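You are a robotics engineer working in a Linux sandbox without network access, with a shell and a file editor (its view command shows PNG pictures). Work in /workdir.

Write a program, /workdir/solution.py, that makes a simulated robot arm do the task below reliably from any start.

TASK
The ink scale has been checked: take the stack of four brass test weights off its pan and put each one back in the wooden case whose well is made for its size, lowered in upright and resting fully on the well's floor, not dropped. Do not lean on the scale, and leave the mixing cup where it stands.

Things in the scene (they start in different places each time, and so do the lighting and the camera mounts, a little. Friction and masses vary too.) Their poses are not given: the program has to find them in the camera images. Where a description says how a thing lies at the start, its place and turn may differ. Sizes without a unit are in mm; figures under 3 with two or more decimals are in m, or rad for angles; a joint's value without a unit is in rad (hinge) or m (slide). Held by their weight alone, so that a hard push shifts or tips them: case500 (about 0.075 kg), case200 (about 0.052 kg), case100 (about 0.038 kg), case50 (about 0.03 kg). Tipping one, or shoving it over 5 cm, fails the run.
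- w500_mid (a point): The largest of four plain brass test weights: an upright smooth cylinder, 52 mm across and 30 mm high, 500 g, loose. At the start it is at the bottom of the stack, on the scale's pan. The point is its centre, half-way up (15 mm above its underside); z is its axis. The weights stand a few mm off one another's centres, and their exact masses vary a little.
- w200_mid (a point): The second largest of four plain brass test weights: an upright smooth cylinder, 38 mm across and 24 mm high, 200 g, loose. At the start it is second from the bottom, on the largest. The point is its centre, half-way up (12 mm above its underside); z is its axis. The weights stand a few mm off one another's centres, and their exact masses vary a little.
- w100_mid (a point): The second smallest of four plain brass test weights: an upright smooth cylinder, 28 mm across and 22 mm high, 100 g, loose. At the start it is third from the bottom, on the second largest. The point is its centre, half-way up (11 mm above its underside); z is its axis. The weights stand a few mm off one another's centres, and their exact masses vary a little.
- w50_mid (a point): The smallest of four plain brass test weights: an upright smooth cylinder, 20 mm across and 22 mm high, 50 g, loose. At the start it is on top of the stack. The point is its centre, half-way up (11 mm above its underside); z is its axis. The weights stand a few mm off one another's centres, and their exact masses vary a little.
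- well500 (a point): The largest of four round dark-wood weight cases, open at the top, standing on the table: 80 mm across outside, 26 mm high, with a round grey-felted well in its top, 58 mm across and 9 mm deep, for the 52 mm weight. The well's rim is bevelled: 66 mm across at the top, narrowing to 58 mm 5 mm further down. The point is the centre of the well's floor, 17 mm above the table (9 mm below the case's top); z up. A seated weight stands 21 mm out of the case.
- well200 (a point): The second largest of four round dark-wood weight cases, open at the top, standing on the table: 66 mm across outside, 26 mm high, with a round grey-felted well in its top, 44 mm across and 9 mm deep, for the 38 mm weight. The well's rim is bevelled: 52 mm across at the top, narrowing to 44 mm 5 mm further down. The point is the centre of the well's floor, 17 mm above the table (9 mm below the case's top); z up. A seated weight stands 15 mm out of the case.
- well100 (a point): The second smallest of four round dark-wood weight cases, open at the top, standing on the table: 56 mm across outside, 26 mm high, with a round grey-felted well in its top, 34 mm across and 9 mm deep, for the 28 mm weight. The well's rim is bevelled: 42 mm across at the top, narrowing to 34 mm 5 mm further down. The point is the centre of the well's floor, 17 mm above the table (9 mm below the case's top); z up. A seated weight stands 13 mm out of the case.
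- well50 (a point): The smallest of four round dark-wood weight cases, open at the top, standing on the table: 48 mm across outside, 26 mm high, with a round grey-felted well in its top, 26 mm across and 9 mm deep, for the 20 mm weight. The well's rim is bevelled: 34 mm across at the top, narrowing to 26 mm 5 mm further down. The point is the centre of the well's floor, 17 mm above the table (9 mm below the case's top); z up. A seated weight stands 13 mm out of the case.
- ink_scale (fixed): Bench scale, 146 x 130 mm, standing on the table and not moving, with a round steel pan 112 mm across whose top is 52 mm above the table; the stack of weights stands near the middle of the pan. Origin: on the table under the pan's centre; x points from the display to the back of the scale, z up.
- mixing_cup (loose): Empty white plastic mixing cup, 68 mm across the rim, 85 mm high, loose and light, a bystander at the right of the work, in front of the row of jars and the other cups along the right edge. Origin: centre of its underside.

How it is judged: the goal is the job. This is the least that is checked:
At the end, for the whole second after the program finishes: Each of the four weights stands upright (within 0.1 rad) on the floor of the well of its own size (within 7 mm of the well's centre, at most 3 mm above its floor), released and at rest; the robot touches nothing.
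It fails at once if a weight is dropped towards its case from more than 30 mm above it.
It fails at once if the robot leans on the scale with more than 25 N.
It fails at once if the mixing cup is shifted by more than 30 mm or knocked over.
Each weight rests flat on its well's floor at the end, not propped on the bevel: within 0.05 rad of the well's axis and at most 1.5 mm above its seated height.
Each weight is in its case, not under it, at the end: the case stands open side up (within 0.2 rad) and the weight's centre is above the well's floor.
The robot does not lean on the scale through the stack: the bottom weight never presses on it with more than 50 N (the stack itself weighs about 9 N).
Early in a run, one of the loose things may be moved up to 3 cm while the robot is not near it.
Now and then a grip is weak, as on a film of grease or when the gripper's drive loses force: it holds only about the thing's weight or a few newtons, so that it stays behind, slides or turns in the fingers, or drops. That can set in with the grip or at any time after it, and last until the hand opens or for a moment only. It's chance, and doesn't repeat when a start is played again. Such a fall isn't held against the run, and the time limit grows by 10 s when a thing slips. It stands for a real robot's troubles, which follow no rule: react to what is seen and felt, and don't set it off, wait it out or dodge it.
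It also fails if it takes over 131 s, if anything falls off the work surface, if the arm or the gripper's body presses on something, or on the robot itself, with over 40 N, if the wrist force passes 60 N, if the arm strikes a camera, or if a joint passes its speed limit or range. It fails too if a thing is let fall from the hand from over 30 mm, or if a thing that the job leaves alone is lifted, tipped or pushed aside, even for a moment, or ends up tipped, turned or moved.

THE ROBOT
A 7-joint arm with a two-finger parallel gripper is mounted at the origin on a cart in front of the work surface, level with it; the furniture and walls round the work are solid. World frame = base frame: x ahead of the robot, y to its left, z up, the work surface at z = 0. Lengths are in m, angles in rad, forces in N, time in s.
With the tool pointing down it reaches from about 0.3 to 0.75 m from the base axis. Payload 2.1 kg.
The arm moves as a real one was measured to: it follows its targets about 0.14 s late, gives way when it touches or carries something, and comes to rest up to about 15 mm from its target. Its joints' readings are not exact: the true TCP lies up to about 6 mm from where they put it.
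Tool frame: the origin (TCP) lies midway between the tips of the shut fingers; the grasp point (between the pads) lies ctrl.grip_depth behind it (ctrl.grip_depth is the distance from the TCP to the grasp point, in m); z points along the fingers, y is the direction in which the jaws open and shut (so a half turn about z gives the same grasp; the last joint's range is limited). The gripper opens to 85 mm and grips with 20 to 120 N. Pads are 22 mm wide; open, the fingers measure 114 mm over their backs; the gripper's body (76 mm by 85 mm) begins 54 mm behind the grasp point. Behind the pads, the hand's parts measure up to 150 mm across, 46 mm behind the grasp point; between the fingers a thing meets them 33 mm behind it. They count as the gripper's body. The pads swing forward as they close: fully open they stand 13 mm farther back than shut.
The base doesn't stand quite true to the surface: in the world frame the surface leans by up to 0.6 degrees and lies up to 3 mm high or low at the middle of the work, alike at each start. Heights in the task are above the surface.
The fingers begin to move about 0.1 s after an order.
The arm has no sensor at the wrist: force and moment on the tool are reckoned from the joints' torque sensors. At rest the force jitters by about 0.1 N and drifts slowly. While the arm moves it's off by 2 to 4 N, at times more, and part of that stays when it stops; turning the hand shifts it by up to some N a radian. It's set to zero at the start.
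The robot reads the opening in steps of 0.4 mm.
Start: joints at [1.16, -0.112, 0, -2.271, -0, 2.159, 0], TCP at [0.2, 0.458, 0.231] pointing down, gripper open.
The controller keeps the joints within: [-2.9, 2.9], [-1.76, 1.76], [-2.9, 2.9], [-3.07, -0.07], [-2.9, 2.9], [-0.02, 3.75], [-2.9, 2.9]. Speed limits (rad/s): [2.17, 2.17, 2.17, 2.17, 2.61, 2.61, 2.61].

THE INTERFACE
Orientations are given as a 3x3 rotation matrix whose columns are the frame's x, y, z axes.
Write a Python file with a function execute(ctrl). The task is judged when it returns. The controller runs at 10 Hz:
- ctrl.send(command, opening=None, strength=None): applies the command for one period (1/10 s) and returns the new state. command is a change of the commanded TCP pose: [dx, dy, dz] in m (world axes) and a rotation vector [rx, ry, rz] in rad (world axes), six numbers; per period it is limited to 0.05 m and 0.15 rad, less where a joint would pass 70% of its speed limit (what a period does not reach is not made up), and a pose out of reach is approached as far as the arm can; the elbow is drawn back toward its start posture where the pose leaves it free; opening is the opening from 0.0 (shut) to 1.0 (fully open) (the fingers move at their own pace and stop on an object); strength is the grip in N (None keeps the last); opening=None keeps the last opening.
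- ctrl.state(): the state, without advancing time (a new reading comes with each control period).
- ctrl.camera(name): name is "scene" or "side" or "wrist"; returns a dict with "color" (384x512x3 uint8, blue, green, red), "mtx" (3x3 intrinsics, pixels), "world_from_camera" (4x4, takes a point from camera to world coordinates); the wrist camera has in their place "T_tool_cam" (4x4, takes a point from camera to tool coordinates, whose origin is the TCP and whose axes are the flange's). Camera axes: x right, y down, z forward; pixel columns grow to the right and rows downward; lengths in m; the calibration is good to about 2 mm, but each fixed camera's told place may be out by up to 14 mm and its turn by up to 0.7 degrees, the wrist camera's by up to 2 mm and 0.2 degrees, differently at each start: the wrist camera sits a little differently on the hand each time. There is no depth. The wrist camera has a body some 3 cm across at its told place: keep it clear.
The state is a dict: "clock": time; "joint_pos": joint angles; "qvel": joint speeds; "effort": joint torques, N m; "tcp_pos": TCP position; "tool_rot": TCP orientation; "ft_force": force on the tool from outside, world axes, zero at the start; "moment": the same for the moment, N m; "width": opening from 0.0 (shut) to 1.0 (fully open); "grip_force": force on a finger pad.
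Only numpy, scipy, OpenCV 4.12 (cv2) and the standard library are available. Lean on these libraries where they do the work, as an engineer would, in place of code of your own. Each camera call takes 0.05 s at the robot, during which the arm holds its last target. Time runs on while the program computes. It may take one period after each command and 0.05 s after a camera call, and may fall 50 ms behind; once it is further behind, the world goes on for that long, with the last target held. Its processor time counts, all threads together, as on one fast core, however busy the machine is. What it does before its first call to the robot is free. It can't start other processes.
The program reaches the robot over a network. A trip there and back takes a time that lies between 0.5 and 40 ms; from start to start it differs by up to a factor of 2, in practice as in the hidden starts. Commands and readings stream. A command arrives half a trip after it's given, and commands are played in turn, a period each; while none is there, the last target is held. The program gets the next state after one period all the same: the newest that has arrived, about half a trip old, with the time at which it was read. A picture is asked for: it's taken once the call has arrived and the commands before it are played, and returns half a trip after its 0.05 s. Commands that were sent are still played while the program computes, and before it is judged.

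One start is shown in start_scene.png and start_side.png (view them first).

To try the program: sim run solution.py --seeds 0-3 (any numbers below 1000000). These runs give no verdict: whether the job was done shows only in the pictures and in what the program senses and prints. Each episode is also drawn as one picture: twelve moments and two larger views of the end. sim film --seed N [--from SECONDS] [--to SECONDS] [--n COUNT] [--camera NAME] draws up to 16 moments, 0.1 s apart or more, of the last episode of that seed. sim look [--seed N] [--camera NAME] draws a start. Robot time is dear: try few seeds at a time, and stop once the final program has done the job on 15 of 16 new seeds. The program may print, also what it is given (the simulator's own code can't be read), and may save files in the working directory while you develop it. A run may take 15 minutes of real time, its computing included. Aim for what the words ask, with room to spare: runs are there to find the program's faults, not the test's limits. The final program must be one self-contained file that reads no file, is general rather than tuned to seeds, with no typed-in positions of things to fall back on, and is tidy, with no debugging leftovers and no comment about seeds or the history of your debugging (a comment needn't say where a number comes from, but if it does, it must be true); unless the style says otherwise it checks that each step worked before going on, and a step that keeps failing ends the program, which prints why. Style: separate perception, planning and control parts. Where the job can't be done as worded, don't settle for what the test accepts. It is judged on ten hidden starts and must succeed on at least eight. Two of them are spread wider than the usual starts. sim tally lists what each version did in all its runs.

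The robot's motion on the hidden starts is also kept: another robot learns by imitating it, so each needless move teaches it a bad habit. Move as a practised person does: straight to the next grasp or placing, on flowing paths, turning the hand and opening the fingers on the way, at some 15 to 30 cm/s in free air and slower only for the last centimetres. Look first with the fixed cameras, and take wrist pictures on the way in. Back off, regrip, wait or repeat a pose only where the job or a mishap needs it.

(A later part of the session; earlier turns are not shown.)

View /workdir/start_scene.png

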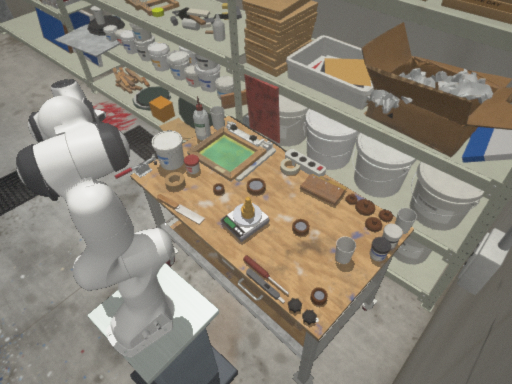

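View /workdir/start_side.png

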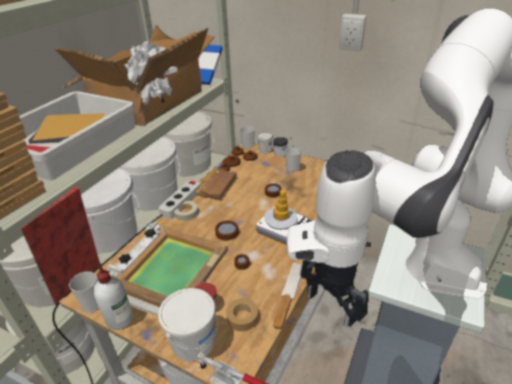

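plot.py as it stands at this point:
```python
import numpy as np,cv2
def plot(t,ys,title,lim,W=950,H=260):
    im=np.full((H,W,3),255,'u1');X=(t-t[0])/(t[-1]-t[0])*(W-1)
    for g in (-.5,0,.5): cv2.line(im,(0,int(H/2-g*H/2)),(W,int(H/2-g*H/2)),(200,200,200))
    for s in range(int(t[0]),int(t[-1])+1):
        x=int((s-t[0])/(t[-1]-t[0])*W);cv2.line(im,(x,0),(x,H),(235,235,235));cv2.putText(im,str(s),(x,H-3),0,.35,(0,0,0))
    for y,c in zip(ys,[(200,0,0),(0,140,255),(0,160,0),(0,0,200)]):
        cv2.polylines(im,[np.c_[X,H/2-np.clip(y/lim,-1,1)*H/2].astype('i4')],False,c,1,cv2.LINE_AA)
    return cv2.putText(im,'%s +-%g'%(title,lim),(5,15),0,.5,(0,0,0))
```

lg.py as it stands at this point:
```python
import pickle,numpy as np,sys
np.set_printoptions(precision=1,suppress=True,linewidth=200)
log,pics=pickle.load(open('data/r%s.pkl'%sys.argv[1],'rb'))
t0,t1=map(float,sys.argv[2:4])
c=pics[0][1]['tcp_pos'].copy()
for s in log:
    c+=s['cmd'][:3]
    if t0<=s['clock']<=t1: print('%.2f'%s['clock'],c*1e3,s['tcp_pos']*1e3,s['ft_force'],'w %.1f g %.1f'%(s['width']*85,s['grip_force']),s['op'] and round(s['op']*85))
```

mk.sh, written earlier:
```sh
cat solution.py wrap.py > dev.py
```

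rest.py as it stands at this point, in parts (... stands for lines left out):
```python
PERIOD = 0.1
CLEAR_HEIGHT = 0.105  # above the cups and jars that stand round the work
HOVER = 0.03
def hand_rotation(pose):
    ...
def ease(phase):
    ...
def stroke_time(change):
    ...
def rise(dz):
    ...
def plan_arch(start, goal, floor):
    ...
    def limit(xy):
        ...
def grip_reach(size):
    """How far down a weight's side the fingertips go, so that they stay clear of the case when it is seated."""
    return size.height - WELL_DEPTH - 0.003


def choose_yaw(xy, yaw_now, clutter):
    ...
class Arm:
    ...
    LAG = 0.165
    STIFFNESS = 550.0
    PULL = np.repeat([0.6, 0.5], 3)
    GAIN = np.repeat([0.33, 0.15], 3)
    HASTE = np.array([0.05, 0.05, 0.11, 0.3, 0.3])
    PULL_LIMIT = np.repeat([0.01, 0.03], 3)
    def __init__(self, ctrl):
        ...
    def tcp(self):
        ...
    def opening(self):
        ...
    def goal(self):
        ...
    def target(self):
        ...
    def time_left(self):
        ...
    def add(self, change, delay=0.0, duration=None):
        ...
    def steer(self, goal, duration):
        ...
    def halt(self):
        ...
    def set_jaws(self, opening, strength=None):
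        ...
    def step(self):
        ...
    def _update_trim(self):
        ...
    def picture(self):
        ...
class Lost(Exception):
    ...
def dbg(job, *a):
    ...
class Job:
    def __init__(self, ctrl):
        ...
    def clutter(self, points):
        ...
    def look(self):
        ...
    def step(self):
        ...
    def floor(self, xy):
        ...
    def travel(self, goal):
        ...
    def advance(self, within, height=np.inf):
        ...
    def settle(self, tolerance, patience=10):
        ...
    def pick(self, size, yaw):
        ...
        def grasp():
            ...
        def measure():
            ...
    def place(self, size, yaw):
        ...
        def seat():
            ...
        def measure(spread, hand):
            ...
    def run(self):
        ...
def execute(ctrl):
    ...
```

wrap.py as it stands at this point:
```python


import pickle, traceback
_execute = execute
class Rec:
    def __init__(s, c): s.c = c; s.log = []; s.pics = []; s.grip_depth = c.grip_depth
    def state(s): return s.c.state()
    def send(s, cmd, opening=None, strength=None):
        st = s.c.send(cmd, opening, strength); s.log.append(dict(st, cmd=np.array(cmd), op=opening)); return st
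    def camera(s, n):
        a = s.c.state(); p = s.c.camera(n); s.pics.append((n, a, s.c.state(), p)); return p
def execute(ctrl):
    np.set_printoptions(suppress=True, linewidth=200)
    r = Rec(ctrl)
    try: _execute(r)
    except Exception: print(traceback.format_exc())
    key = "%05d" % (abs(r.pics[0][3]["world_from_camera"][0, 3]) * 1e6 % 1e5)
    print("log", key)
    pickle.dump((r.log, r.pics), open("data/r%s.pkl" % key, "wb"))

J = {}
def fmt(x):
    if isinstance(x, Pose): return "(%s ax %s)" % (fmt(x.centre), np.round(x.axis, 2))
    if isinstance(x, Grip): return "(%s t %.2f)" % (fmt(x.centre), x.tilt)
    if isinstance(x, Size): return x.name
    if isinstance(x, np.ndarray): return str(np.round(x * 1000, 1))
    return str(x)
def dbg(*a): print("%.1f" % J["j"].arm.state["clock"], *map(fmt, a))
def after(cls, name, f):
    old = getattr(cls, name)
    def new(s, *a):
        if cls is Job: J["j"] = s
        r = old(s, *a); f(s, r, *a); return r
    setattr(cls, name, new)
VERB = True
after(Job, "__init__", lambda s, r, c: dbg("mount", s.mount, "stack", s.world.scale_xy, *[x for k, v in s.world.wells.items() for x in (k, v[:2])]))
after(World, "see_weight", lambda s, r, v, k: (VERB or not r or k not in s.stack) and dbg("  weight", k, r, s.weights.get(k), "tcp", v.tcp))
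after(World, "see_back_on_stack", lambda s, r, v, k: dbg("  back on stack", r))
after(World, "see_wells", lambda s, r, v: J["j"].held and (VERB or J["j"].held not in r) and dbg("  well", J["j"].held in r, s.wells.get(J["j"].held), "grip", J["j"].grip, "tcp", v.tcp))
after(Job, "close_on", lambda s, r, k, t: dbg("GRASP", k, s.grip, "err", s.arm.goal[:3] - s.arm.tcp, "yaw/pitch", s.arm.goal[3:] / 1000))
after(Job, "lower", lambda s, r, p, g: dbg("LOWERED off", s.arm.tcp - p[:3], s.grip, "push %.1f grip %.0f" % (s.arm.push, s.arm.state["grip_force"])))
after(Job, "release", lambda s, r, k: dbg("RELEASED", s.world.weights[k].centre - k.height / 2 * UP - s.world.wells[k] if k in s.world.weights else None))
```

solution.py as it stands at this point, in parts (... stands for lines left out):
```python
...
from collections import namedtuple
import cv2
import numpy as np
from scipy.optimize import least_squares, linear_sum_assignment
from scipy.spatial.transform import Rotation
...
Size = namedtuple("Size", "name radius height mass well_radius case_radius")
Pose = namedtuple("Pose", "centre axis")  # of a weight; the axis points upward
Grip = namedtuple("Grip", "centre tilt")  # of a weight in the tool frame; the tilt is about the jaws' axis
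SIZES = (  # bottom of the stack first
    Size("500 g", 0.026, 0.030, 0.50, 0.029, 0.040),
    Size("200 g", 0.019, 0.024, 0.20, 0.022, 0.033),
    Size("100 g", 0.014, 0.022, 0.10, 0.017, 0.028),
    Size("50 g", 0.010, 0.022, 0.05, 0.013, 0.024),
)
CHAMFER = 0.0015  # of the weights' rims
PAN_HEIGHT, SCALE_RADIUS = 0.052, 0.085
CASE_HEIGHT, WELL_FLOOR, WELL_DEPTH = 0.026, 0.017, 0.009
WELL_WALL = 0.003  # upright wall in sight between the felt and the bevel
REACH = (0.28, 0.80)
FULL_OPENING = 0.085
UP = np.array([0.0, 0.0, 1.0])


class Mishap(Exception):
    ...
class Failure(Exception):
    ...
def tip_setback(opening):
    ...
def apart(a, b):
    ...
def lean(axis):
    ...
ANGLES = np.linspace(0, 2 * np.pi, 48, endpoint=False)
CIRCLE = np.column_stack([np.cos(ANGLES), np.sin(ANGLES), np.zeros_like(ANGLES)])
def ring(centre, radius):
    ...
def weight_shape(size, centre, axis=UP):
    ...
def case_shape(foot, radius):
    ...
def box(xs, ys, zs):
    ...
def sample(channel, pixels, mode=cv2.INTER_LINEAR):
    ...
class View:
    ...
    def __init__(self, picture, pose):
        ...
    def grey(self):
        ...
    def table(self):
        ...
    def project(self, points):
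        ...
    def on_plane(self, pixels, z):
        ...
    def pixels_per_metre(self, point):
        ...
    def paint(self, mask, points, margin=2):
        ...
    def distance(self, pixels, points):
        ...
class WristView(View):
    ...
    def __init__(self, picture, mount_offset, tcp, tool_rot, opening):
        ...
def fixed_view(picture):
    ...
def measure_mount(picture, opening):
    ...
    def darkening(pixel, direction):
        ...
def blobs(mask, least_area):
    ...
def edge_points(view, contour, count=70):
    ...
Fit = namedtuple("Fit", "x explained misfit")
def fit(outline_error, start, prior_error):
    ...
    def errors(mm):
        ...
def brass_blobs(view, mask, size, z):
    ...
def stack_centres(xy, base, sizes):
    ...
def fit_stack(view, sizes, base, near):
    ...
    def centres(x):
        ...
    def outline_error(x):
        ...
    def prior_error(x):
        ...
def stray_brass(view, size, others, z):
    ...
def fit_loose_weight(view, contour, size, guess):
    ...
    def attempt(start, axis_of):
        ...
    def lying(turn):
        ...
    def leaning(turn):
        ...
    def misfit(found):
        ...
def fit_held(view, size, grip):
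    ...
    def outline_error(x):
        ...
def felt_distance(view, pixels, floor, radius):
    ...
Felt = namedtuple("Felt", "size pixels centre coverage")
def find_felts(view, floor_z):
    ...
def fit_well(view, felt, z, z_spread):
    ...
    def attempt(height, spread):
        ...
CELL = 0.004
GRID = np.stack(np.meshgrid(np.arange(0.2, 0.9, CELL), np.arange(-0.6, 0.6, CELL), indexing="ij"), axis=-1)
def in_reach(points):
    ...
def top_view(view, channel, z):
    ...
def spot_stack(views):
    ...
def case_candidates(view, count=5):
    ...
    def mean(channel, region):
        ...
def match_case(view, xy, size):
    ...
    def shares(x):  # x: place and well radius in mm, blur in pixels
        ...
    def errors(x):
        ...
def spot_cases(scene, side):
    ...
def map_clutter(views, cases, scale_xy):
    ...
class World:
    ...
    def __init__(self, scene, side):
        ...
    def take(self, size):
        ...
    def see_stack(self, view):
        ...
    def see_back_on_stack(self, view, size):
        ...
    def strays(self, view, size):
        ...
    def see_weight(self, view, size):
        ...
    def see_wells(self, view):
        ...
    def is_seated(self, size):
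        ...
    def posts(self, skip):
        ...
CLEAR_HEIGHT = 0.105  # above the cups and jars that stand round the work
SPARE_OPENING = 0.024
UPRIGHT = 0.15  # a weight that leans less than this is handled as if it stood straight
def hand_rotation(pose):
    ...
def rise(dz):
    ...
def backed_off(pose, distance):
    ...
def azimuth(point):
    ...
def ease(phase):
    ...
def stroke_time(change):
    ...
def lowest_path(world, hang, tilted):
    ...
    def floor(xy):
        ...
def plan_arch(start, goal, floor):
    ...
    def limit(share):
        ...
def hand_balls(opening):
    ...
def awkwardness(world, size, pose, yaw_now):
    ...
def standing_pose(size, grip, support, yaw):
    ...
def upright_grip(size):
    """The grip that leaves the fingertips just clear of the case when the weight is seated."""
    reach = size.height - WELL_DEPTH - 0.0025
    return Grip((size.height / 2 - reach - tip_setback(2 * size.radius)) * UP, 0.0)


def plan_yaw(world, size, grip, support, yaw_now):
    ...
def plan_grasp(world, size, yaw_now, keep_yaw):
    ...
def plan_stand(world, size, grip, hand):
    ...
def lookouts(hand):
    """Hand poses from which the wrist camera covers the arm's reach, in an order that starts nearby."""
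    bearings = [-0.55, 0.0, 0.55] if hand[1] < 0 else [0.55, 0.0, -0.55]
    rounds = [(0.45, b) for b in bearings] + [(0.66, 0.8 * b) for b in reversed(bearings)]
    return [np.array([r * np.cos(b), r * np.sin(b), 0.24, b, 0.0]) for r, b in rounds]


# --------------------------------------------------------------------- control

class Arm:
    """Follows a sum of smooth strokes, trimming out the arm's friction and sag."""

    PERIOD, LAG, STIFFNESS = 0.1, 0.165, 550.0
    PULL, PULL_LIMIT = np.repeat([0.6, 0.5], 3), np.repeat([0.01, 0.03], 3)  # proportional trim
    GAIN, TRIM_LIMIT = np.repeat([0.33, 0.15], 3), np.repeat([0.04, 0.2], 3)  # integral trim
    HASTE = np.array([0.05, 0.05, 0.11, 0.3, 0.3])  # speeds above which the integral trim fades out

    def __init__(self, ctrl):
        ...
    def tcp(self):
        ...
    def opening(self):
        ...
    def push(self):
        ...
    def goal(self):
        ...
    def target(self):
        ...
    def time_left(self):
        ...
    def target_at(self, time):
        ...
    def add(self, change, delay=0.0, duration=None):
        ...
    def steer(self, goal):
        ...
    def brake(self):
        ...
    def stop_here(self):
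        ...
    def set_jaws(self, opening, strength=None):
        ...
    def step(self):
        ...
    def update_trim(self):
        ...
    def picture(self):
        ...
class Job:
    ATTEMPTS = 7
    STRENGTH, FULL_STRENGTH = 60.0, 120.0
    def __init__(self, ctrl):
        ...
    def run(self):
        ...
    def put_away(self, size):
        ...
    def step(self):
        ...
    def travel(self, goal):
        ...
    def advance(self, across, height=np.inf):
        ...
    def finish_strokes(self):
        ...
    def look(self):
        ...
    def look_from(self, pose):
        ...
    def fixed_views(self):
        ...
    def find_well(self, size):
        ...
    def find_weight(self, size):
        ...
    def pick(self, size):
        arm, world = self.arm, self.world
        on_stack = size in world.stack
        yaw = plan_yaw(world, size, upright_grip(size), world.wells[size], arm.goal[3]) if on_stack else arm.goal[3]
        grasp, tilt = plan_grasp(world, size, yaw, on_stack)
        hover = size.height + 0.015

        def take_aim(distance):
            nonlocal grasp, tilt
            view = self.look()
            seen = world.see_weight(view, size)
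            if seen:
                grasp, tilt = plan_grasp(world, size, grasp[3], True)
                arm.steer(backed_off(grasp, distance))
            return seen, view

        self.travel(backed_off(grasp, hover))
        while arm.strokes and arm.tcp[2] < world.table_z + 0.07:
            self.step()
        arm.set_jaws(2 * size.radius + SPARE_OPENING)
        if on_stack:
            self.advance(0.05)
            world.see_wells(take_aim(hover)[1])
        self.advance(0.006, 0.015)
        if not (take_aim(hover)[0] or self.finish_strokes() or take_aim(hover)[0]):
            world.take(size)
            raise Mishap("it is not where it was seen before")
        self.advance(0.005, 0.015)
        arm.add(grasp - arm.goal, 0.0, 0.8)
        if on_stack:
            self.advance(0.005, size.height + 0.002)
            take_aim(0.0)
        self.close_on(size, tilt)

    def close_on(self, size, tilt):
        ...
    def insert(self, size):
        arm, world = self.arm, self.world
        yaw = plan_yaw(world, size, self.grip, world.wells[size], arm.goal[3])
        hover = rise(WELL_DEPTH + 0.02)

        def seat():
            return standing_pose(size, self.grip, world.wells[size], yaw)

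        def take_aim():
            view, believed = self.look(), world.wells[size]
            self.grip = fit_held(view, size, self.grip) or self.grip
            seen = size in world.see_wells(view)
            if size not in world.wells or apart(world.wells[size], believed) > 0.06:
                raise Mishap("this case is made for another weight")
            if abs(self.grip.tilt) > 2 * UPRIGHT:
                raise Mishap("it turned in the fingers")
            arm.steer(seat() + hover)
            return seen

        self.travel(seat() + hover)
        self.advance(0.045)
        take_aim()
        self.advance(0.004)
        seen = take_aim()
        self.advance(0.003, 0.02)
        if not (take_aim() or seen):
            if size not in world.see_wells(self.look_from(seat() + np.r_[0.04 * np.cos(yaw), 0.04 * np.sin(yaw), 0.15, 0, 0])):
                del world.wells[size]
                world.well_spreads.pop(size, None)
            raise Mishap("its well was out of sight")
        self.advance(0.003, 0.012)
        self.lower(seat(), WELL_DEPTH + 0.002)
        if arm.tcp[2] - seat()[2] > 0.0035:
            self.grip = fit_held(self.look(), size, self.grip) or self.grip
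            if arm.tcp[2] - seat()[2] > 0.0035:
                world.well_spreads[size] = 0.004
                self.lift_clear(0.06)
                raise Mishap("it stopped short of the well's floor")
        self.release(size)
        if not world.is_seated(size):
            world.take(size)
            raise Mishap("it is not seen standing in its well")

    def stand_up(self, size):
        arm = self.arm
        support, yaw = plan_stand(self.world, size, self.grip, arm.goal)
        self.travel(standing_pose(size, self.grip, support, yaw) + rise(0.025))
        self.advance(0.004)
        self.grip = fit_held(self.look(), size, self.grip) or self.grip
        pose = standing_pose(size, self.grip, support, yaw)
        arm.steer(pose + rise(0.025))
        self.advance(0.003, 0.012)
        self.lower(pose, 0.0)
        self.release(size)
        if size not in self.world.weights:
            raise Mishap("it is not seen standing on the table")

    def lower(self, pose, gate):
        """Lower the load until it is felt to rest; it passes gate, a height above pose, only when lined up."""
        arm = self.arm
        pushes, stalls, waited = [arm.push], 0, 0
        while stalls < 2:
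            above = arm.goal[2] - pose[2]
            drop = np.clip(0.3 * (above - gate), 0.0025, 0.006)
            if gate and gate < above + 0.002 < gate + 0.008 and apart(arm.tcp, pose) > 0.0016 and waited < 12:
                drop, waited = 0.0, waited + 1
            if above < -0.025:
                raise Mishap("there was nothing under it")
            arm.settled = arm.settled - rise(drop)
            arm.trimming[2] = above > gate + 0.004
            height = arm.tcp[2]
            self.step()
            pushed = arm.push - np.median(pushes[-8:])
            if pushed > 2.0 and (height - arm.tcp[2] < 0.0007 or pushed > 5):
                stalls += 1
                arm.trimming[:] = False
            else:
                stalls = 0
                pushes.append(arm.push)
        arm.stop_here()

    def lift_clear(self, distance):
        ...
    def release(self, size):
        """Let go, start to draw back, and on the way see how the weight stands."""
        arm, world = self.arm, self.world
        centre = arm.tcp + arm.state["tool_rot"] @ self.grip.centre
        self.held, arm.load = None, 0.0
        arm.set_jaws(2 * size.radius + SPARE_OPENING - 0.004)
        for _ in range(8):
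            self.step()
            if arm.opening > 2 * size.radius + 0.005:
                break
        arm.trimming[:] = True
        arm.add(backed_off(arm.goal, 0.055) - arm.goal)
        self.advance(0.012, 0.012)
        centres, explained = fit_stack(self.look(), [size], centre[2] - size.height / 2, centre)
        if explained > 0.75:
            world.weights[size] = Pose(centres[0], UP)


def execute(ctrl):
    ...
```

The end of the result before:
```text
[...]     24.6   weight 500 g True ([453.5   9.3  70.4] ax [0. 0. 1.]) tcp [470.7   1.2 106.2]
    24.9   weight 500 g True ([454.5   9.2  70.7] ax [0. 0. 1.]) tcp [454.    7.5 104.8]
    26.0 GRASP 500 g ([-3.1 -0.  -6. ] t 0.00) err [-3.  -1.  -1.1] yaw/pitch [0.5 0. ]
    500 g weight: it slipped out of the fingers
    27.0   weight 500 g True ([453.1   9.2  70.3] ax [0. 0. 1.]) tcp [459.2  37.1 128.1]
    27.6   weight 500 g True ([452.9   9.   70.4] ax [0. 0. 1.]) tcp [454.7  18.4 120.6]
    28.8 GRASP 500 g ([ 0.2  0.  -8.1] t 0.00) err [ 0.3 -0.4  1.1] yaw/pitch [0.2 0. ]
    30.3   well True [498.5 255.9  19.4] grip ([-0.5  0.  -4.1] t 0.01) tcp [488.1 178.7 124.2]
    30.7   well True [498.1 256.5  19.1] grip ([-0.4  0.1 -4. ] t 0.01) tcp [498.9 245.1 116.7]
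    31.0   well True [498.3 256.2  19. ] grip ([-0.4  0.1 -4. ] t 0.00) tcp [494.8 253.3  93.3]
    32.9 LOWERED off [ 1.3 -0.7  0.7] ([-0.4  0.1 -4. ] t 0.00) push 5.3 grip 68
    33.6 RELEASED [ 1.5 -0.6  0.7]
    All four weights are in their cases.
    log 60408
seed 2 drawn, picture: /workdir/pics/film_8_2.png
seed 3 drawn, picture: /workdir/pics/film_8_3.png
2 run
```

```bash
cd /workdir; cat > pl.py <<'E'
import pickle,numpy as np,sys,cv2
from plot import *
rows=[]
for key in sys.argv[1:]:
    log,pics=pickle.load(open('data/r%s.pkl'%key,'rb'))
    t=np.array([s['clock'] for s in log]);p=np.array([s['tcp_pos'] for s in log]);v=np.gradient(p,t,axis=0)
    rows+=[plot(t,[np.hypot(v[:,0],v[:,1]),v[:,2],np.array([s['width'] for s in log])*.35-.35],'vxy vz width',.35,1900),
      plot(t,[np.array([s['ft_force'][2] for s in log]),np.array([s['grip_force'] for s in log])/10],'fz grip/10',12,1900,160)]
    im=np.full((220,1900,3),255,'u1');cv2.polylines(im,[np.c_[950-p[:,1]*1900/1.0/2*1.8,215-p[:,2]*1000*.9].astype('i4')],False,(200,0,0),1,cv2.LINE_AA);rows.append(im)
cv2.imwrite('v.png',np.vstack(rows))
E
python3 pl.py 72594 60408; python3 lg.py 60408 6.2 9.9;python3 lg.py 60408 25 27.2
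```

View /workdir/v.png

```text
6.33 [ 489.7 -193.9   86.1] [ 478.8 -189.2  106.4] [-0.1 -2.1 -0.9] w 17.1 g 58.6 0.0
6.42 [ 491.4 -193.7   70.7] [ 480.3 -193.1   90.9] [ 0.4 -3.6 -0.4] w 17.1 g 58.6 0.0
6.58 [ 491.1 -192.4   59.8] [ 482.5 -192.3   70.8] [ 0.8 -1.8 -0.9] w 17.1 g 58.6 0.0
6.67 [ 490.3 -193.8   55.5] [ 483.4 -191.    61.2] [ 0.  -2.3 -0.6] w 17.1 g 58.6 0.0
6.78 [ 489.9 -195.4   53.1] [ 483.5 -190.9   54.7] [ 0.2 -2.3 -0.8] w 17.1 g 58.6 0.0
6.88 [ 490.2 -196.3   50.1] [ 483.2 -192.3   51.3] [ 0.2 -1.8 -1.4] w 17.1 g 58.6 0.0
6.97 [ 491.1 -196.3   49.4] [ 483.  -194.    49.7] [-0.3 -2.  -0.9] w 17.1 g 58.6 0.0
7.08 [ 492.  -195.6   49.4] [ 483.3 -194.7   49.2] [-0.4 -2.7 -0.5] w 17.1 g 58.6 0.0
7.17 [ 492.6 -195.2   49.4] [ 484.3 -194.2   49.3] [ 0.  -2.5 -1.3] w 17.1 g 58.6 0.0
7.28 [ 492.5 -195.7   49.4] [ 485.5 -193.1   49.6] [-0.1 -2.7 -1.5] w 17.1 g 58.6 0.0
7.38 [ 491.9 -196.9   49.4] [ 486.2 -192.4   49.7] [-0.7 -2.7 -1.9] w 17.1 g 58.6 0.0
7.47 [ 491.4 -198.1   49.4] [ 486.3 -192.4   49.7] [-0.7 -2.7 -2.4] w 17.1 g 58.6 0.0
7.58 [ 491.2 -198.9   49.4] [ 486.1 -193.2   49.6] [ 0.4 -3.  -1.8] w 17.1 g 58.6 0.0
7.67 [ 491.2 -199.    49.4] [ 485.9 -193.8   49.5] [ 0.7 -1.9 -1. ] w 17.1 g 58.6 0.0
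7.78 [ 491.3 -198.9   46.9] [ 486.  -194.    49.3] [ 0.2 -1.7 -1.7] w 17.1 g 58.6 0.0
7.88 [ 491.1 -199.1   44.4] [ 486.3 -193.8   48.5] [ 0.6 -1.9 -1.4] w 17.1 g 58.6 0.0
7.97 [ 490.8 -199.5   41.9] [ 486.5 -193.8   46.7] [ 0.6 -1.7 -1.4] w 17.1 g 58.6 0.0
8.07 [ 490.5 -199.9   39.4] [ 486.2 -193.9   44.1] [ 0.  -2.2 -0.9] w 17.1 g 58.6 0.0
8.18 [ 490.5 -200.    36.9] [ 485.9 -194.3   41.2] [ 0.6 -2.9 -1.7] w 17.1 g 58.6 0.0
8.28 [ 490.7 -199.9   34.4] [ 485.6 -194.8   38.3] [ 0.5 -1.7 -1. ] w 17.1 g 58.6 0.0
8.38 [ 491.  -199.6   31.9] [ 485.4 -195.    35.7] [ 0.9 -2.2 -1.3] w 17.1 g 58.6 0.0
8.47 [ 491.2 -199.4   29.4] [ 485.6 -195.    33.4] [-3.4 -0.8  8.2] w 17.1 g 59.7 0.0
8.57 [ 491.2 -199.3   26.9] [ 486.6 -195.1   33.6] [-0.7 -1.2  2.2] w 17.1 g 59.0 0.0
8.68 [ 491.2 -199.3   35.5] [ 487.  -195.2   33.7] [-0.5 -1.1 -0.5] w 17.1 g 58.9 40
8.78 [ 491.2 -199.3   35.5] [ 487.4 -195.3   33.9] [-0.4 -0.8 -1.6] w 30.0 g 0.0 40
8.88 [ 491.2 -199.3   39.2] [ 488.  -195.5   34.2] [-0.7 -1.2 -1.6] w 39.9 g 0.0 40
8.97 [ 489.1 -198.8   49. ] [ 489.1 -196.2   35. ] [ 0.5 -1.  -1.8] w 39.9 g 0.0 40
9.07 [ 487.5 -198.1   63.1] [ 490.4 -197.2   37.3] [-0.5 -1.  -2.9] w 39.9 g 0.0 40
9.18 [ 485.8 -197.    79.6] [ 490.9 -197.5   44.5] [ 0.4 -2.1 -3.8] w 39.9 g 0.0 40
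9.28 [ 484.8 -196.4   93.3] [ 491.3 -197.2   57.6] [ 0.2 -2.4 -3.4] w 39.9 g 0.0 40
9.43 [ 483.7 -196.2  102.3] [ 492.2 -196.6   81. ] [ 0.2 -2.1 -1.2] w 39.9 g 0.0 40
9.53 [ 481.6 -193.3  109.7] [ 492.  -196.2   92.9] [ 0.1 -1.5 -1.5] w 39.9 g 0.0 52
9.62 [ 479.3 -184.3  120.3] [ 491.  -194.5  101.5] [ 0.5 -3.  -2.1] w 51.7 g 0.0 52
9.72 [ 476.9 -170.4  134.6] [ 490.1 -189.   109.4] [ 1.6 -3.9 -2.6] w 52.1 g 0.0 52
9.82 [ 473.9 -152.   150.6] [ 489.3 -178.3  119.5] [ 0.6 -4.4 -2.8] w 52.1 g 0.0 52
25.01 [451.   12.6  90.4] [451.5   7.8 100.9] [ 1.  -1.1  0.3] w 76.0 g 0.0 76
25.11 [453.2  13.1  77.5] [450.6   8.4  96.5] [-0.3 -0.7  0.3] w 76.0 g 0.0 76
25.21 [454.7  12.9  68. ] [450.8   9.4  88.6] [ 0.6 -1.3 -0.2] w 76.0 g 0.0 76
25.31 [455.4  12.3  62.7] [451.1  10.2  78.1] [ 0.5 -2.6 -0.3] w 76.0 g 0.0 76
25.41 [456.2  11.5  61.7] [450.3  10.6  68. ] [ 0.3 -1.2 -0.3] w 76.0 g 0.0 76
25.51 [458.   10.9  64.1] [449.6  10.7  61.5] [-0.3 -1.5 -1.8] w 76.0 g 0.0 76
25.61 [460.   10.3  66.8] [450.6  10.4  60.4] [-0.2 -1.7 -2.1] w 76.0 g 0.0 76
25.71 [460.6  10.   67.9] [453.8  10.   62.2] [-0.1 -2.  -0.4] w 76.0 g 0.0 76
25.81 [458.9  10.   67.3] [456.5   9.8  63.9] [ 0.4 -0.8 -1.6] w 76.0 g 0.0 0.0
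25.91 [456.6   9.9  66.3] [457.1   9.9  64.2] [ 0.2 -2.2 -1.6] w 63.1 g 0.0 0.0
26.01 [455.4   9.7  65.9] [457.4  10.2  64.8] [ 0.6  0.2 -7.8] w 49.8 g 65.3 0.0
26.11 [454.2   9.1  77.8] [457.   10.3  64.8] [ 0.7 -0.8 -2.3] w 49.8 g 65.0 0.0
26.21 [453.6   8.7  87.8] [456.2  10.1  65.2] [ 0.6 -1.7 -6. ] w 49.8 g 64.3 0.0
26.31 [453.6   8.6 102.4] [454.5   9.6  68.4] [ 0.3 -0.5 -5.4] w 50.9 g 16.3 0.0
26.41 [455.2  11.4 119.1] [455.1   9.9  78.8] [-0.1 -1.3 -3.1] w 50.9 g 7.8 0.0
26.51 [456.7  19.2 131.6] [458.3  11.   95.7] [ 1.  -1.9 -3.5] w 39.9 g 0.0 0.0
26.61 [456.9  29.3 129. ] [461.1  14.6 113.4] [ 0.9 -2.8 -0.6] w 24.0 g 0.0 76
26.71 [457.1  37.4 131.8] [461.6  21.7 124. ] [-0.2 -3.5 -0.6] w 37.3 g 0.0 76
26.81 [458.5  41.3 133.3] [460.1  30.3 127.5] [ 0.8 -3.3 -0.7] w 52.1 g 0.0 76
26.91 [460.6  41.9 135.4] [459.2  37.1 128.1] [ 0.8 -2.4 -1. ] w 66.5 g 0.0 76
27.06 [462.   40.1 137.2] [460.   39.9 129.7] [ 0.7 -3.2 -1.8] w 76.0 g 0.0 76
27.16 [461.   34.9 134.4] [461.   39.8 130.8] [ 0.8 -2.9 -1.8] w 76.0 g 0.0 76
```

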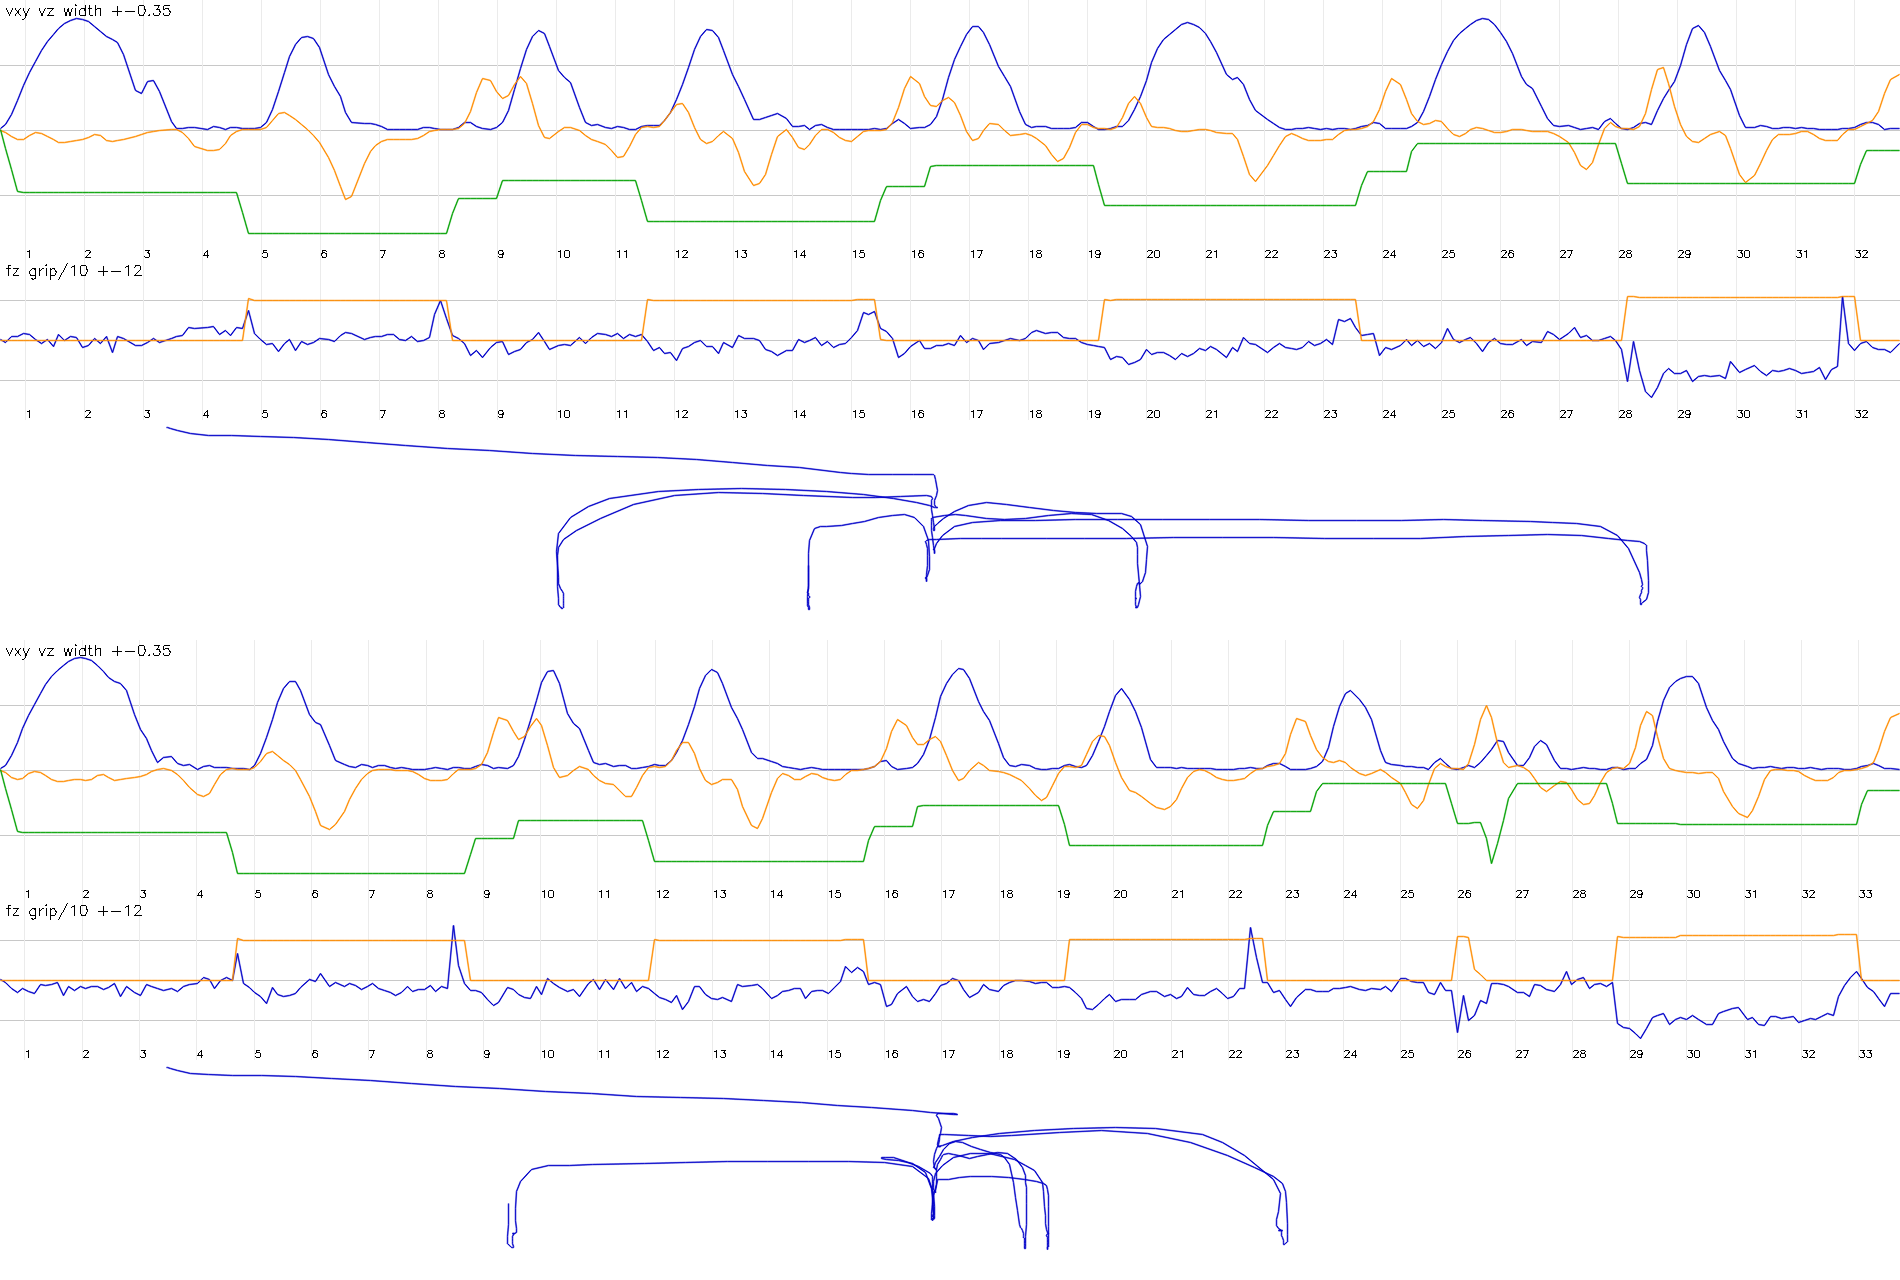

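```bash
cd /workdir; cat > ed.py <<'E'
def edit(pairs,f='solution.py'):
    s=open(f).read()
    for a,b in pairs:
        assert s.count(a)==1,(s.count(a),a)
        s=s.replace(a,b)
    open(f,'w').write(s)
E
python3 - <<'E'
from ed import edit
edit([
("WELL_WALL = 0.003  # upright wall in sight between the felt and the bevel","WELL_WALL = 0.004  # upright wall between the felt and the bevel"),
("np.repeat([0.6, 0.5], 3)","np.repeat([0.4, 0.4], 3)"),("np.repeat([0.33, 0.15], 3)","np.repeat([0.27, 0.13], 3)"),
("0.1, 0.165, 550.0","0.1, 0.155, 550.0"),
("WELL_DEPTH - 0.0025","WELL_DEPTH - 0.003"),
("""        if on_stack:
            self.advance(0.05)
            world.see_wells(take_aim(hover)[1])
        self.advance(0.006, 0.015)
""","""        if len(world.stack) == len(SIZES):
            self.advance(0.11)
            world.see_wells(take_aim(hover)[1])
        self.advance(0.02 if on_stack else 0.005, 0.015)
"""),
("""        self.advance(0.005, 0.015)
        arm.add(grasp - arm.goal, 0.0, 0.8)
        if on_stack:
            self.advance(0.005, size.height + 0.002)
            take_aim(0.0)
""","""        self.advance(0.02 if on_stack else 0.005, 0.015)
        descent = grasp - arm.goal
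        arm.add(0.75 * descent, 0.0, 0.8)
        arm.add(0.25 * descent, 0.35, 0.8)
        if on_stack:
            self.advance(0.004, size.height + 0.002)
            world.see_wells(take_aim(0.0)[1])
"""),
("self.lower(seat(), WELL_DEPTH + 0.002)","self.lower(seat(), 0.0021)"),
("self.lower(pose, 0.0)","self.lower(pose, 0.01)"),
('''    def lower(self, pose, gate):
        """Lower the load until it is felt to rest; it passes gate, a height above pose, only when lined up."""''',
'''    def lower(self, pose, tolerance):
        """Lower the load toward pose until it is felt to rest, holding back while it is not lined up."""'''),
("""            drop = np.clip(0.3 * (above - gate), 0.0025, 0.006)
            if gate and gate < above + 0.002 < gate + 0.008 and apart(arm.tcp, pose) > 0.0016 and waited < 12:
""","""            drop = np.clip(0.3 * (above - 0.006), 0.0025, 0.006)
            funnel = tolerance + 0.3 * max(above - 0.005, 0)
            if above > 0.002 and apart(arm.tcp, pose) > funnel and waited < 15:
"""),
("arm.trimming[2] = above > gate + 0.004","arm.trimming[2] = above > 0.015"),
("""0.055) - arm.goal)
        self.advance(0.012, 0.012)""","""0.07) - arm.goal)
        self.advance(0.02, 0.03)"""),
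])
s=open('wrap.py').read().replace("VERB = True","VERB = False")
s+='''
def _weak(s, r):
    w = s.held is not None and s.arm.state["grip_force"] < 40
    if w != J.get("w", False): dbg("   weak" if w else "   firm/gone", "%.0f" % s.arm.state["grip_force"])
    J["w"] = w
after(Job, "step", _weak)
'''
open('wrap.py','w').write(s)
E
sh mk.sh; sim run dev.py --seeds 7-12
```

```text
seed 7: ran (35.56 s, 0.29 s of it while the program computed)
  peaks (forces smoothed over 0.04 s; joint_speed as a share of its limit): {'wrist_N': 10.36, 'joint_speed': 0.47}
  printed:
    0.5 mount [-0.2 -1.   0.4] stack [458.7  77.7] 500 g [ 442.  -332.5] 50 g [ 613.6 -260. ] 100 g [473.5 270. ] 200 g [680.9  45. ]
    4.1 GRASP 50 g ([-0.9 -0.   1.6] t 0.00) err [-1.2  0.1 -0.5] yaw/pitch [0.6 0. ]
    6.7   well False [ 653.4 -258.3   22.7] grip ([-1.4 -0.   1.3] t -0.03) tcp [ 639.7 -255.6   61.4]
    6.8   well False [ 653.4 -258.3   22.7] grip ([-1.4 -0.2  0.7] t -0.03) tcp [ 644.1 -255.6   59.5]
    50 g weight: its well was out of sight
    10.0 LOWERED off [-0.3  0.5  0.5] ([-1.7 -0.1  0.4] t -0.03) push 6.7 grip 59
    10.6 RELEASED [-0.   0.2  1.6]
    14.0 GRASP 100 g ([1.  0.  0.3] t 0.00) err [ 1.  -0.1  0.4] yaw/pitch [0.3 0. ]
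    17.1 LOWERED off [ 1.6 -0.1  0.7] ([ 0.1  0.  -1.6] t -0.00) push 5.7 grip 60
    17.7 RELEASED [2.5 0.3 0.3]
    20.3 GRASP 200 g ([ 0.5  0.  -1.3] t 0.00) err [ 0.5  0.  -0. ] yaw/pitch [0.3 0. ]
    21.6   well False [680.9  45.   17. ] grip ([ 0.1  0.  -2.3] t -0.03) tcp [617.7  52.  126.4]
    21.8   well False [680.9  45.   17. ] grip ([-0.2 -0.2 -2.6] t -0.00) tcp [659.5  45.3 119.2]
    22.2   well False [680.9  45.   17. ] grip ([-0.2 -0.3 -3. ] t -0.03) tcp [675.7  44.   87.7]
    200 g weight: its well was out of sight
    25.4 LOWERED off [0.8 0.6 0.9] ([-0.1 -0.1 -2.6] t 0.01) push 5.8 grip 61
    26.0 RELEASED [1.1 0.6 1.1]
    29.1 GRASP 500 g ([-0.7  0.  -4.4] t 0.00) err [-0.7 -0.  -2.1] yaw/pitch [-0.  0.]
    33.3 LOWERED off [ 1.9 -0.   0.8] ([-1.1  0.1 -5.1] t -0.01) push 7.3 grip 65
    34.0 RELEASED [ 2.2 -0.   2.1]
    All four weights are in their cases.
    log 81492
seed 8: ran (33.14 s, 0.42 s of it while the program computed)
  peaks (forces smoothed over 0.04 s; joint_speed as a share of its limit): {'wrist_N': 11.55, 'joint_speed': 0.45}
  printed:
    0.5 mount [-0.7 -1.   0.5] stack [465.8  50.4] 200 g [ 465. -345.] 500 g [ 560.5 -240.7] 50 g [464.7 185.3] 100 g [695.5   9.2]
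    4.4 GRASP 50 g ([-0.2 -0.   2.3] t 0.00) err [-0.4  0.1 -1.2] yaw/pitch [0.8 0. ]
    7.2 LOWERED off [ 0.1  0.5 -0.7] ([-1.2 -0.   0.7] t -0.04) push 5.5 grip 59
    7.8 RELEASED [1.  0.6 0.2]
    10.2 GRASP 100 g ([0. 0. 1.] t 0.00) err [ 0.2 -0.4 -0.4] yaw/pitch [0.4 0. ]
    11.4   well False [695.5   9.2  17. ] grip ([-0.6  0.3 -0.4] t -0.02) tcp [622.7  25.8 137.8]
    13.6 LOWERED off [-0.9  0.1  0.9] ([-0.6  0.3 -0.3] t -0.02) push 5.6 grip 59
    14.3 RELEASED [-0.4  0.3  1.2]
    17.0 GRASP 200 g ([ 0.5 -0.  -1.1] t 0.00) err [ 0.5  0.4 -0.2] yaw/pitch [-0.  0.]
    21.1 LOWERED off [ 0.7  0.4 -0.3] ([-0.1  0.1 -2.6] t -0.01) push 5.0 grip 61
    21.8 RELEASED [ 1.1  0.3 -0.1]
    25.4 GRASP 500 g ([-0.2  0.  -4. ] t 0.00) err [-0.2 -0.1 -2.4] yaw/pitch [-0.4  0. ]
    27.1   well False [ 560.7 -234.2   22.5] grip ([-0.6  0.3 -5. ] t -0.01) tcp [ 540.2 -178.1  124.7]
    500 g weight: the hand ran into something
    30.9 LOWERED off [-1.2  1.2  1.8] ([-0.8  0.  -5.5] t 0.01) push 5.5 grip 65
    31.5 RELEASED [-0.6  0.8  2.6]
    All four weights are in their cases.
    log 75546
seed 9: ran (31.51 s, 0.36 s of it while the program computed)
  peaks (forces smoothed over 0.04 s; joint_speed as a share of its limit): {'wrist_N': 11.38, 'joint_speed': 0.47}
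  printed:
    0.5 mount [-0.3  0.4  0.4] stack [466.1  37.7] 100 g [ 407.5 -296.4] 50 g [ 548.5 -264.1] 200 g [498.2 176. ] 500 g [678.  106.5]
    3.6   weight 50 g False ([476.3  20.4 139.2] ax [0. 0. 1.]) tcp [471.2  19.2 177. ]
    4.4 GRASP 50 g ([-0.3 -0.   2.3] t 0.00) err [-1.1  0.4 -1.2] yaw/pitch [1. 0.]
    4.8    weak 11
    8.3 LOWERED off [ 1.5 -0.5 -1.4] ([-1.6 -0.  -1. ] t -0.05) push 2.8 grip 11
    8.4    firm/gone 10
    9.0 RELEASED [ 1.7 -1.3  1.4]
    12.1 GRASP 100 g ([1.1 0.  0.4] t 0.00) err [1.1 0.2 0.2] yaw/pitch [0.3 0. ]
    15.7 LOWERED off [ 0.6 -0.3 -0.5] ([ 1.   0.1 -1. ] t -0.01) push 2.9 grip 59
    16.4 RELEASED [ 1.1 -0.6  0.4]
    19.6 GRASP 200 g ([-0.4  0.   0.8] t 0.00) err [-0.3 -0.2 -2.1] yaw/pitch [0.5 0. ]
    22.6 LOWERED off [ 1.3 -0.2 -1.9] ([-1.1  0.2 -0.7] t -0.03) push 5.1 grip 61
    23.3 RELEASED [ 1.8 -0.2 -1.4]
    25.7 GRASP 500 g ([ 1.  0. -6.] t 0.00) err [ 1.   0.4 -0.4] yaw/pitch [0.4 0. ]
    27.1   well False [678.  106.5  17. ] grip ([ 0.9 -0.1 -7. ] t 0.00) tcp [606.3  76.6 125.5]
    29.3 LOWERED off [-0.5  0.1  0.2] ([ 0.7 -0.1 -7.1] t 0.01) push 4.1 grip 65
    29.9 RELEASED [ 0.1 -0.   0.4]
    All four weights are in their cases.
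    log 73748
seed 10: ran (31.96 s, 0.32 s of it while the program computed)
  peaks (forces smoothed over 0.04 s; joint_speed as a share of its limit): {'wrist_N': 11.26, 'joint_speed': 0.49}
  printed:
    0.5 mount [-1.2 -1.5 -0.6] stack [479.1 -15.3] 50 g [ 420.3 -260.7] 100 g [ 654.3 -247.9] 500 g [492.3 257.6] 200 g [696.1 -36.2]
    4.5 GRASP 50 g ([-0.7 -0.   1.8] t 0.00) err [-0.9  0.4 -0.6] yaw/pitch [0.4 0. ]
    8.3 LOWERED off [ 0.9  0.9 -0.5] ([-1.   0.3  0.9] t -0.02) push 8.4 grip 59
    8.9 RELEASED [1.  0.9 1.4]
    11.9 GRASP 100 g ([-0.7 -0.   2.6] t 0.00) err [-1.4  0.  -1.9] yaw/pitch [1. 0.]
    15.3 LOWERED off [-0.7 -0.4  0.1] ([-1.6  0.1  1.2] t -0.03) push 4.9 grip 59
    15.9 RELEASED [-0.3 -0.4  0.5]
    18.8 GRASP 200 g ([-0.2  0.  -1.6] t 0.00) err [ 0.6 -1.4  0.3] yaw/pitch [0.5 0. ]
    20.1   well False [696.1 -36.2  17. ] grip ([-0.8  0.2 -3.5] t -0.02) tcp [632.8 -35.4 125.6]
    22.4 LOWERED off [-0.4  0.5  0.4] ([-0.8  0.2 -3.3] t -0.00) push 4.3 grip 61
    23.1 RELEASED [-0.2  0.3  0.8]
    26.0 GRASP 500 g ([ 0.5 -0.  -5.2] t 0.00) err [ 0.3  0.6 -1.3] yaw/pitch [0.5 0. ]
    29.7 LOWERED off [ 1.2 -0.3  0.6] ([ 0.3  0.2 -6.5] t -0.01) push 6.1 grip 65
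    30.4 RELEASED [ 1.5 -0.2  0.3]
    All four weights are in their cases.
    log 78662
seed 11: ran (34.16 s, 0.3 s of it while the program computed)
  peaks (forces smoothed over 0.04 s; joint_speed as a share of its limit): {'wrist_N': 11.58, 'joint_speed': 0.36}
  printed:
    0.5 mount [-1.7  0.2 -0.6] stack [424.5  12.4] 50 g [ 588.1 -101.1] 500 g [ 494.1 -365.4] 100 g [ 600.4 -244.9] 200 g [432.6 296.5]
    4.4 GRASP 50 g ([-0.3 -0.   2.4] t 0.00) err [-0.5  0.1 -1.2] yaw/pitch [0.6 0. ]
    7.8 LOWERED off [ 0.9  1.6 -3.4] ([-0.8  0.1  1.3] t -0.02) push 7.4 grip 59
    8.4 RELEASED [ 1.3  1.6 -0.7]
    11.2 GRASP 100 g ([-0.5  0.   1.3] t 0.00) err [-0.5 -0.6 -0.6] yaw/pitch [0. 0.]
    12.8   well False [ 600.4 -244.9   17. ] grip ([-1.   0.1 -0.3] t -0.01) tcp [ 561.3 -191.6  138.9]
    13.1   well False [ 600.4 -244.9   17. ] grip ([-1.   0.2 -0.3] t -0.01) tcp [ 588.2 -235.5  123.5]
    13.4   well False [ 600.4 -244.9   17. ] grip ([-1.   0.  -0.1] t -0.01) tcp [ 593.7 -247.5   86.7]
    100 g weight: its well was out of sight
    16.5 LOWERED off [ 0.6 -0.2  0.1] ([-0.8  0.1  0.1] t -0.02) push 5.2 grip 59
    17.1 RELEASED [ 0.8 -0.1  3.8]
    20.2 GRASP 200 g ([ 1.1  0.  -0.8] t 0.00) err [ 1.2 -0.2 -0.5] yaw/pitch [0.2 0. ]
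    21.7   well False [432.6 296.5  17. ] grip ([ 0.9  0.  -2.6] t 0.00) tcp [432.4 220.3 128.5]
    22.7   well False [454.2 308.5  21.2] grip ([ 0.7  0.1 -2.9] t 0.00) tcp [443.4 300.9  57.2]
    24.0 LOWERED off [ 1.2  0.1 -1.3] ([ 0.7  0.1 -2.9] t 0.00) push 5.5 grip 61
    24.6 RELEASED [1.8 0.3 0.4]
    27.6 GRASP 500 g ([ 1.   0.  -5.5] t 0.00) err [ 1.   0.1 -0.9] yaw/pitch [0.2 0. ]
    31.9 LOWERED off [1.8 1.  0.5] ([ 0.7  0.1 -6.8] t 0.01) push 7.4 grip 65
    32.6 RELEASED [2.1 0.7 1.8]
    All four weights are in their cases.
    log 79432
seed 12: ran (31.74 s, 0.28 s of it while the program computed)
  peaks (forces smoothed over 0.04 s; joint_speed as a share of its limit): {'wrist_N': 12.01, 'joint_speed': 0.44}
  printed:
    0.4 mount [ 0.4 -0.5  1.2] stack [462.7  62.2] 200 g [668.2 -68. ] 100 g [ 685.7 -193. ] 500 g [ 553.  -182.4] 50 g [526.  259.3]
    4.3 GRASP 50 g ([-0.8 -0.   1.4] t 0.00) err [-1.2 -0.1 -0.2] yaw/pitch [0.9 0. ]
    7.5 LOWERED off [ 0.4  0.6 -2. ] ([-1.4  0.2  0.8] t -0.02) push 7.2 grip 59
    8.2 RELEASED [ 1.   0.8 -1.3]
    10.9 GRASP 100 g ([-0.2  0.   0.9] t 0.00) err [-0.1 -0.4 -0.3] yaw/pitch [0.3 0. ]
    14.8 LOWERED off [ 0.2  1.4 -0.9] ([-0.2  0.4  1. ] t -0.04) push 6.7 grip 60
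    15.4 RELEASED [0.2 1.4 0.3]
    18.6 GRASP 200 g ([ 1.4  0.  -1.8] t 0.00) err [ 1.4 -0.   0.5] yaw/pitch [0.1 0. ]
    18.9    weak 32
    20.1   well False [687.6 -60.5  20.4] grip ([ 0.8  0.1 -3.6] t -0.02) tcp [630.5 -33.9 124.4]
    22.1 LOWERED off [ 0.3 -0.7  1. ] ([ 1.   0.1 -3.2] t -0.03) push 4.8 grip 29
    22.2    firm/gone 29
    22.7 RELEASED [ 0.6 -0.8  1. ]
    25.9 GRASP 500 g ([-0.6  0.  -4.7] t 0.00) err [-0.7 -0.7 -1.8] yaw/pitch [-0.1  0. ]
    29.5 LOWERED off [1.  0.5 1.4] ([-0.7  0.2 -5.7] t -0.02) push 4.8 grip 64
    30.1 RELEASED [1.2 0.4 0.8]
    All four weights are in their cases.
    log 50499
seed 7 drawn, picture: /workdir/pics/film_14_7.png
seed 8 drawn, picture: /workdir/pics/film_14_8.png
seed 9 drawn, picture: /workdir/pics/film_14_9.png
seed 10 drawn, picture: /workdir/pics/film_14_10.png
seed 11 drawn, picture: /workdir/pics/film_14_11.png
seed 12 drawn, picture: /workdir/pics/film_14_12.png
6 run
```

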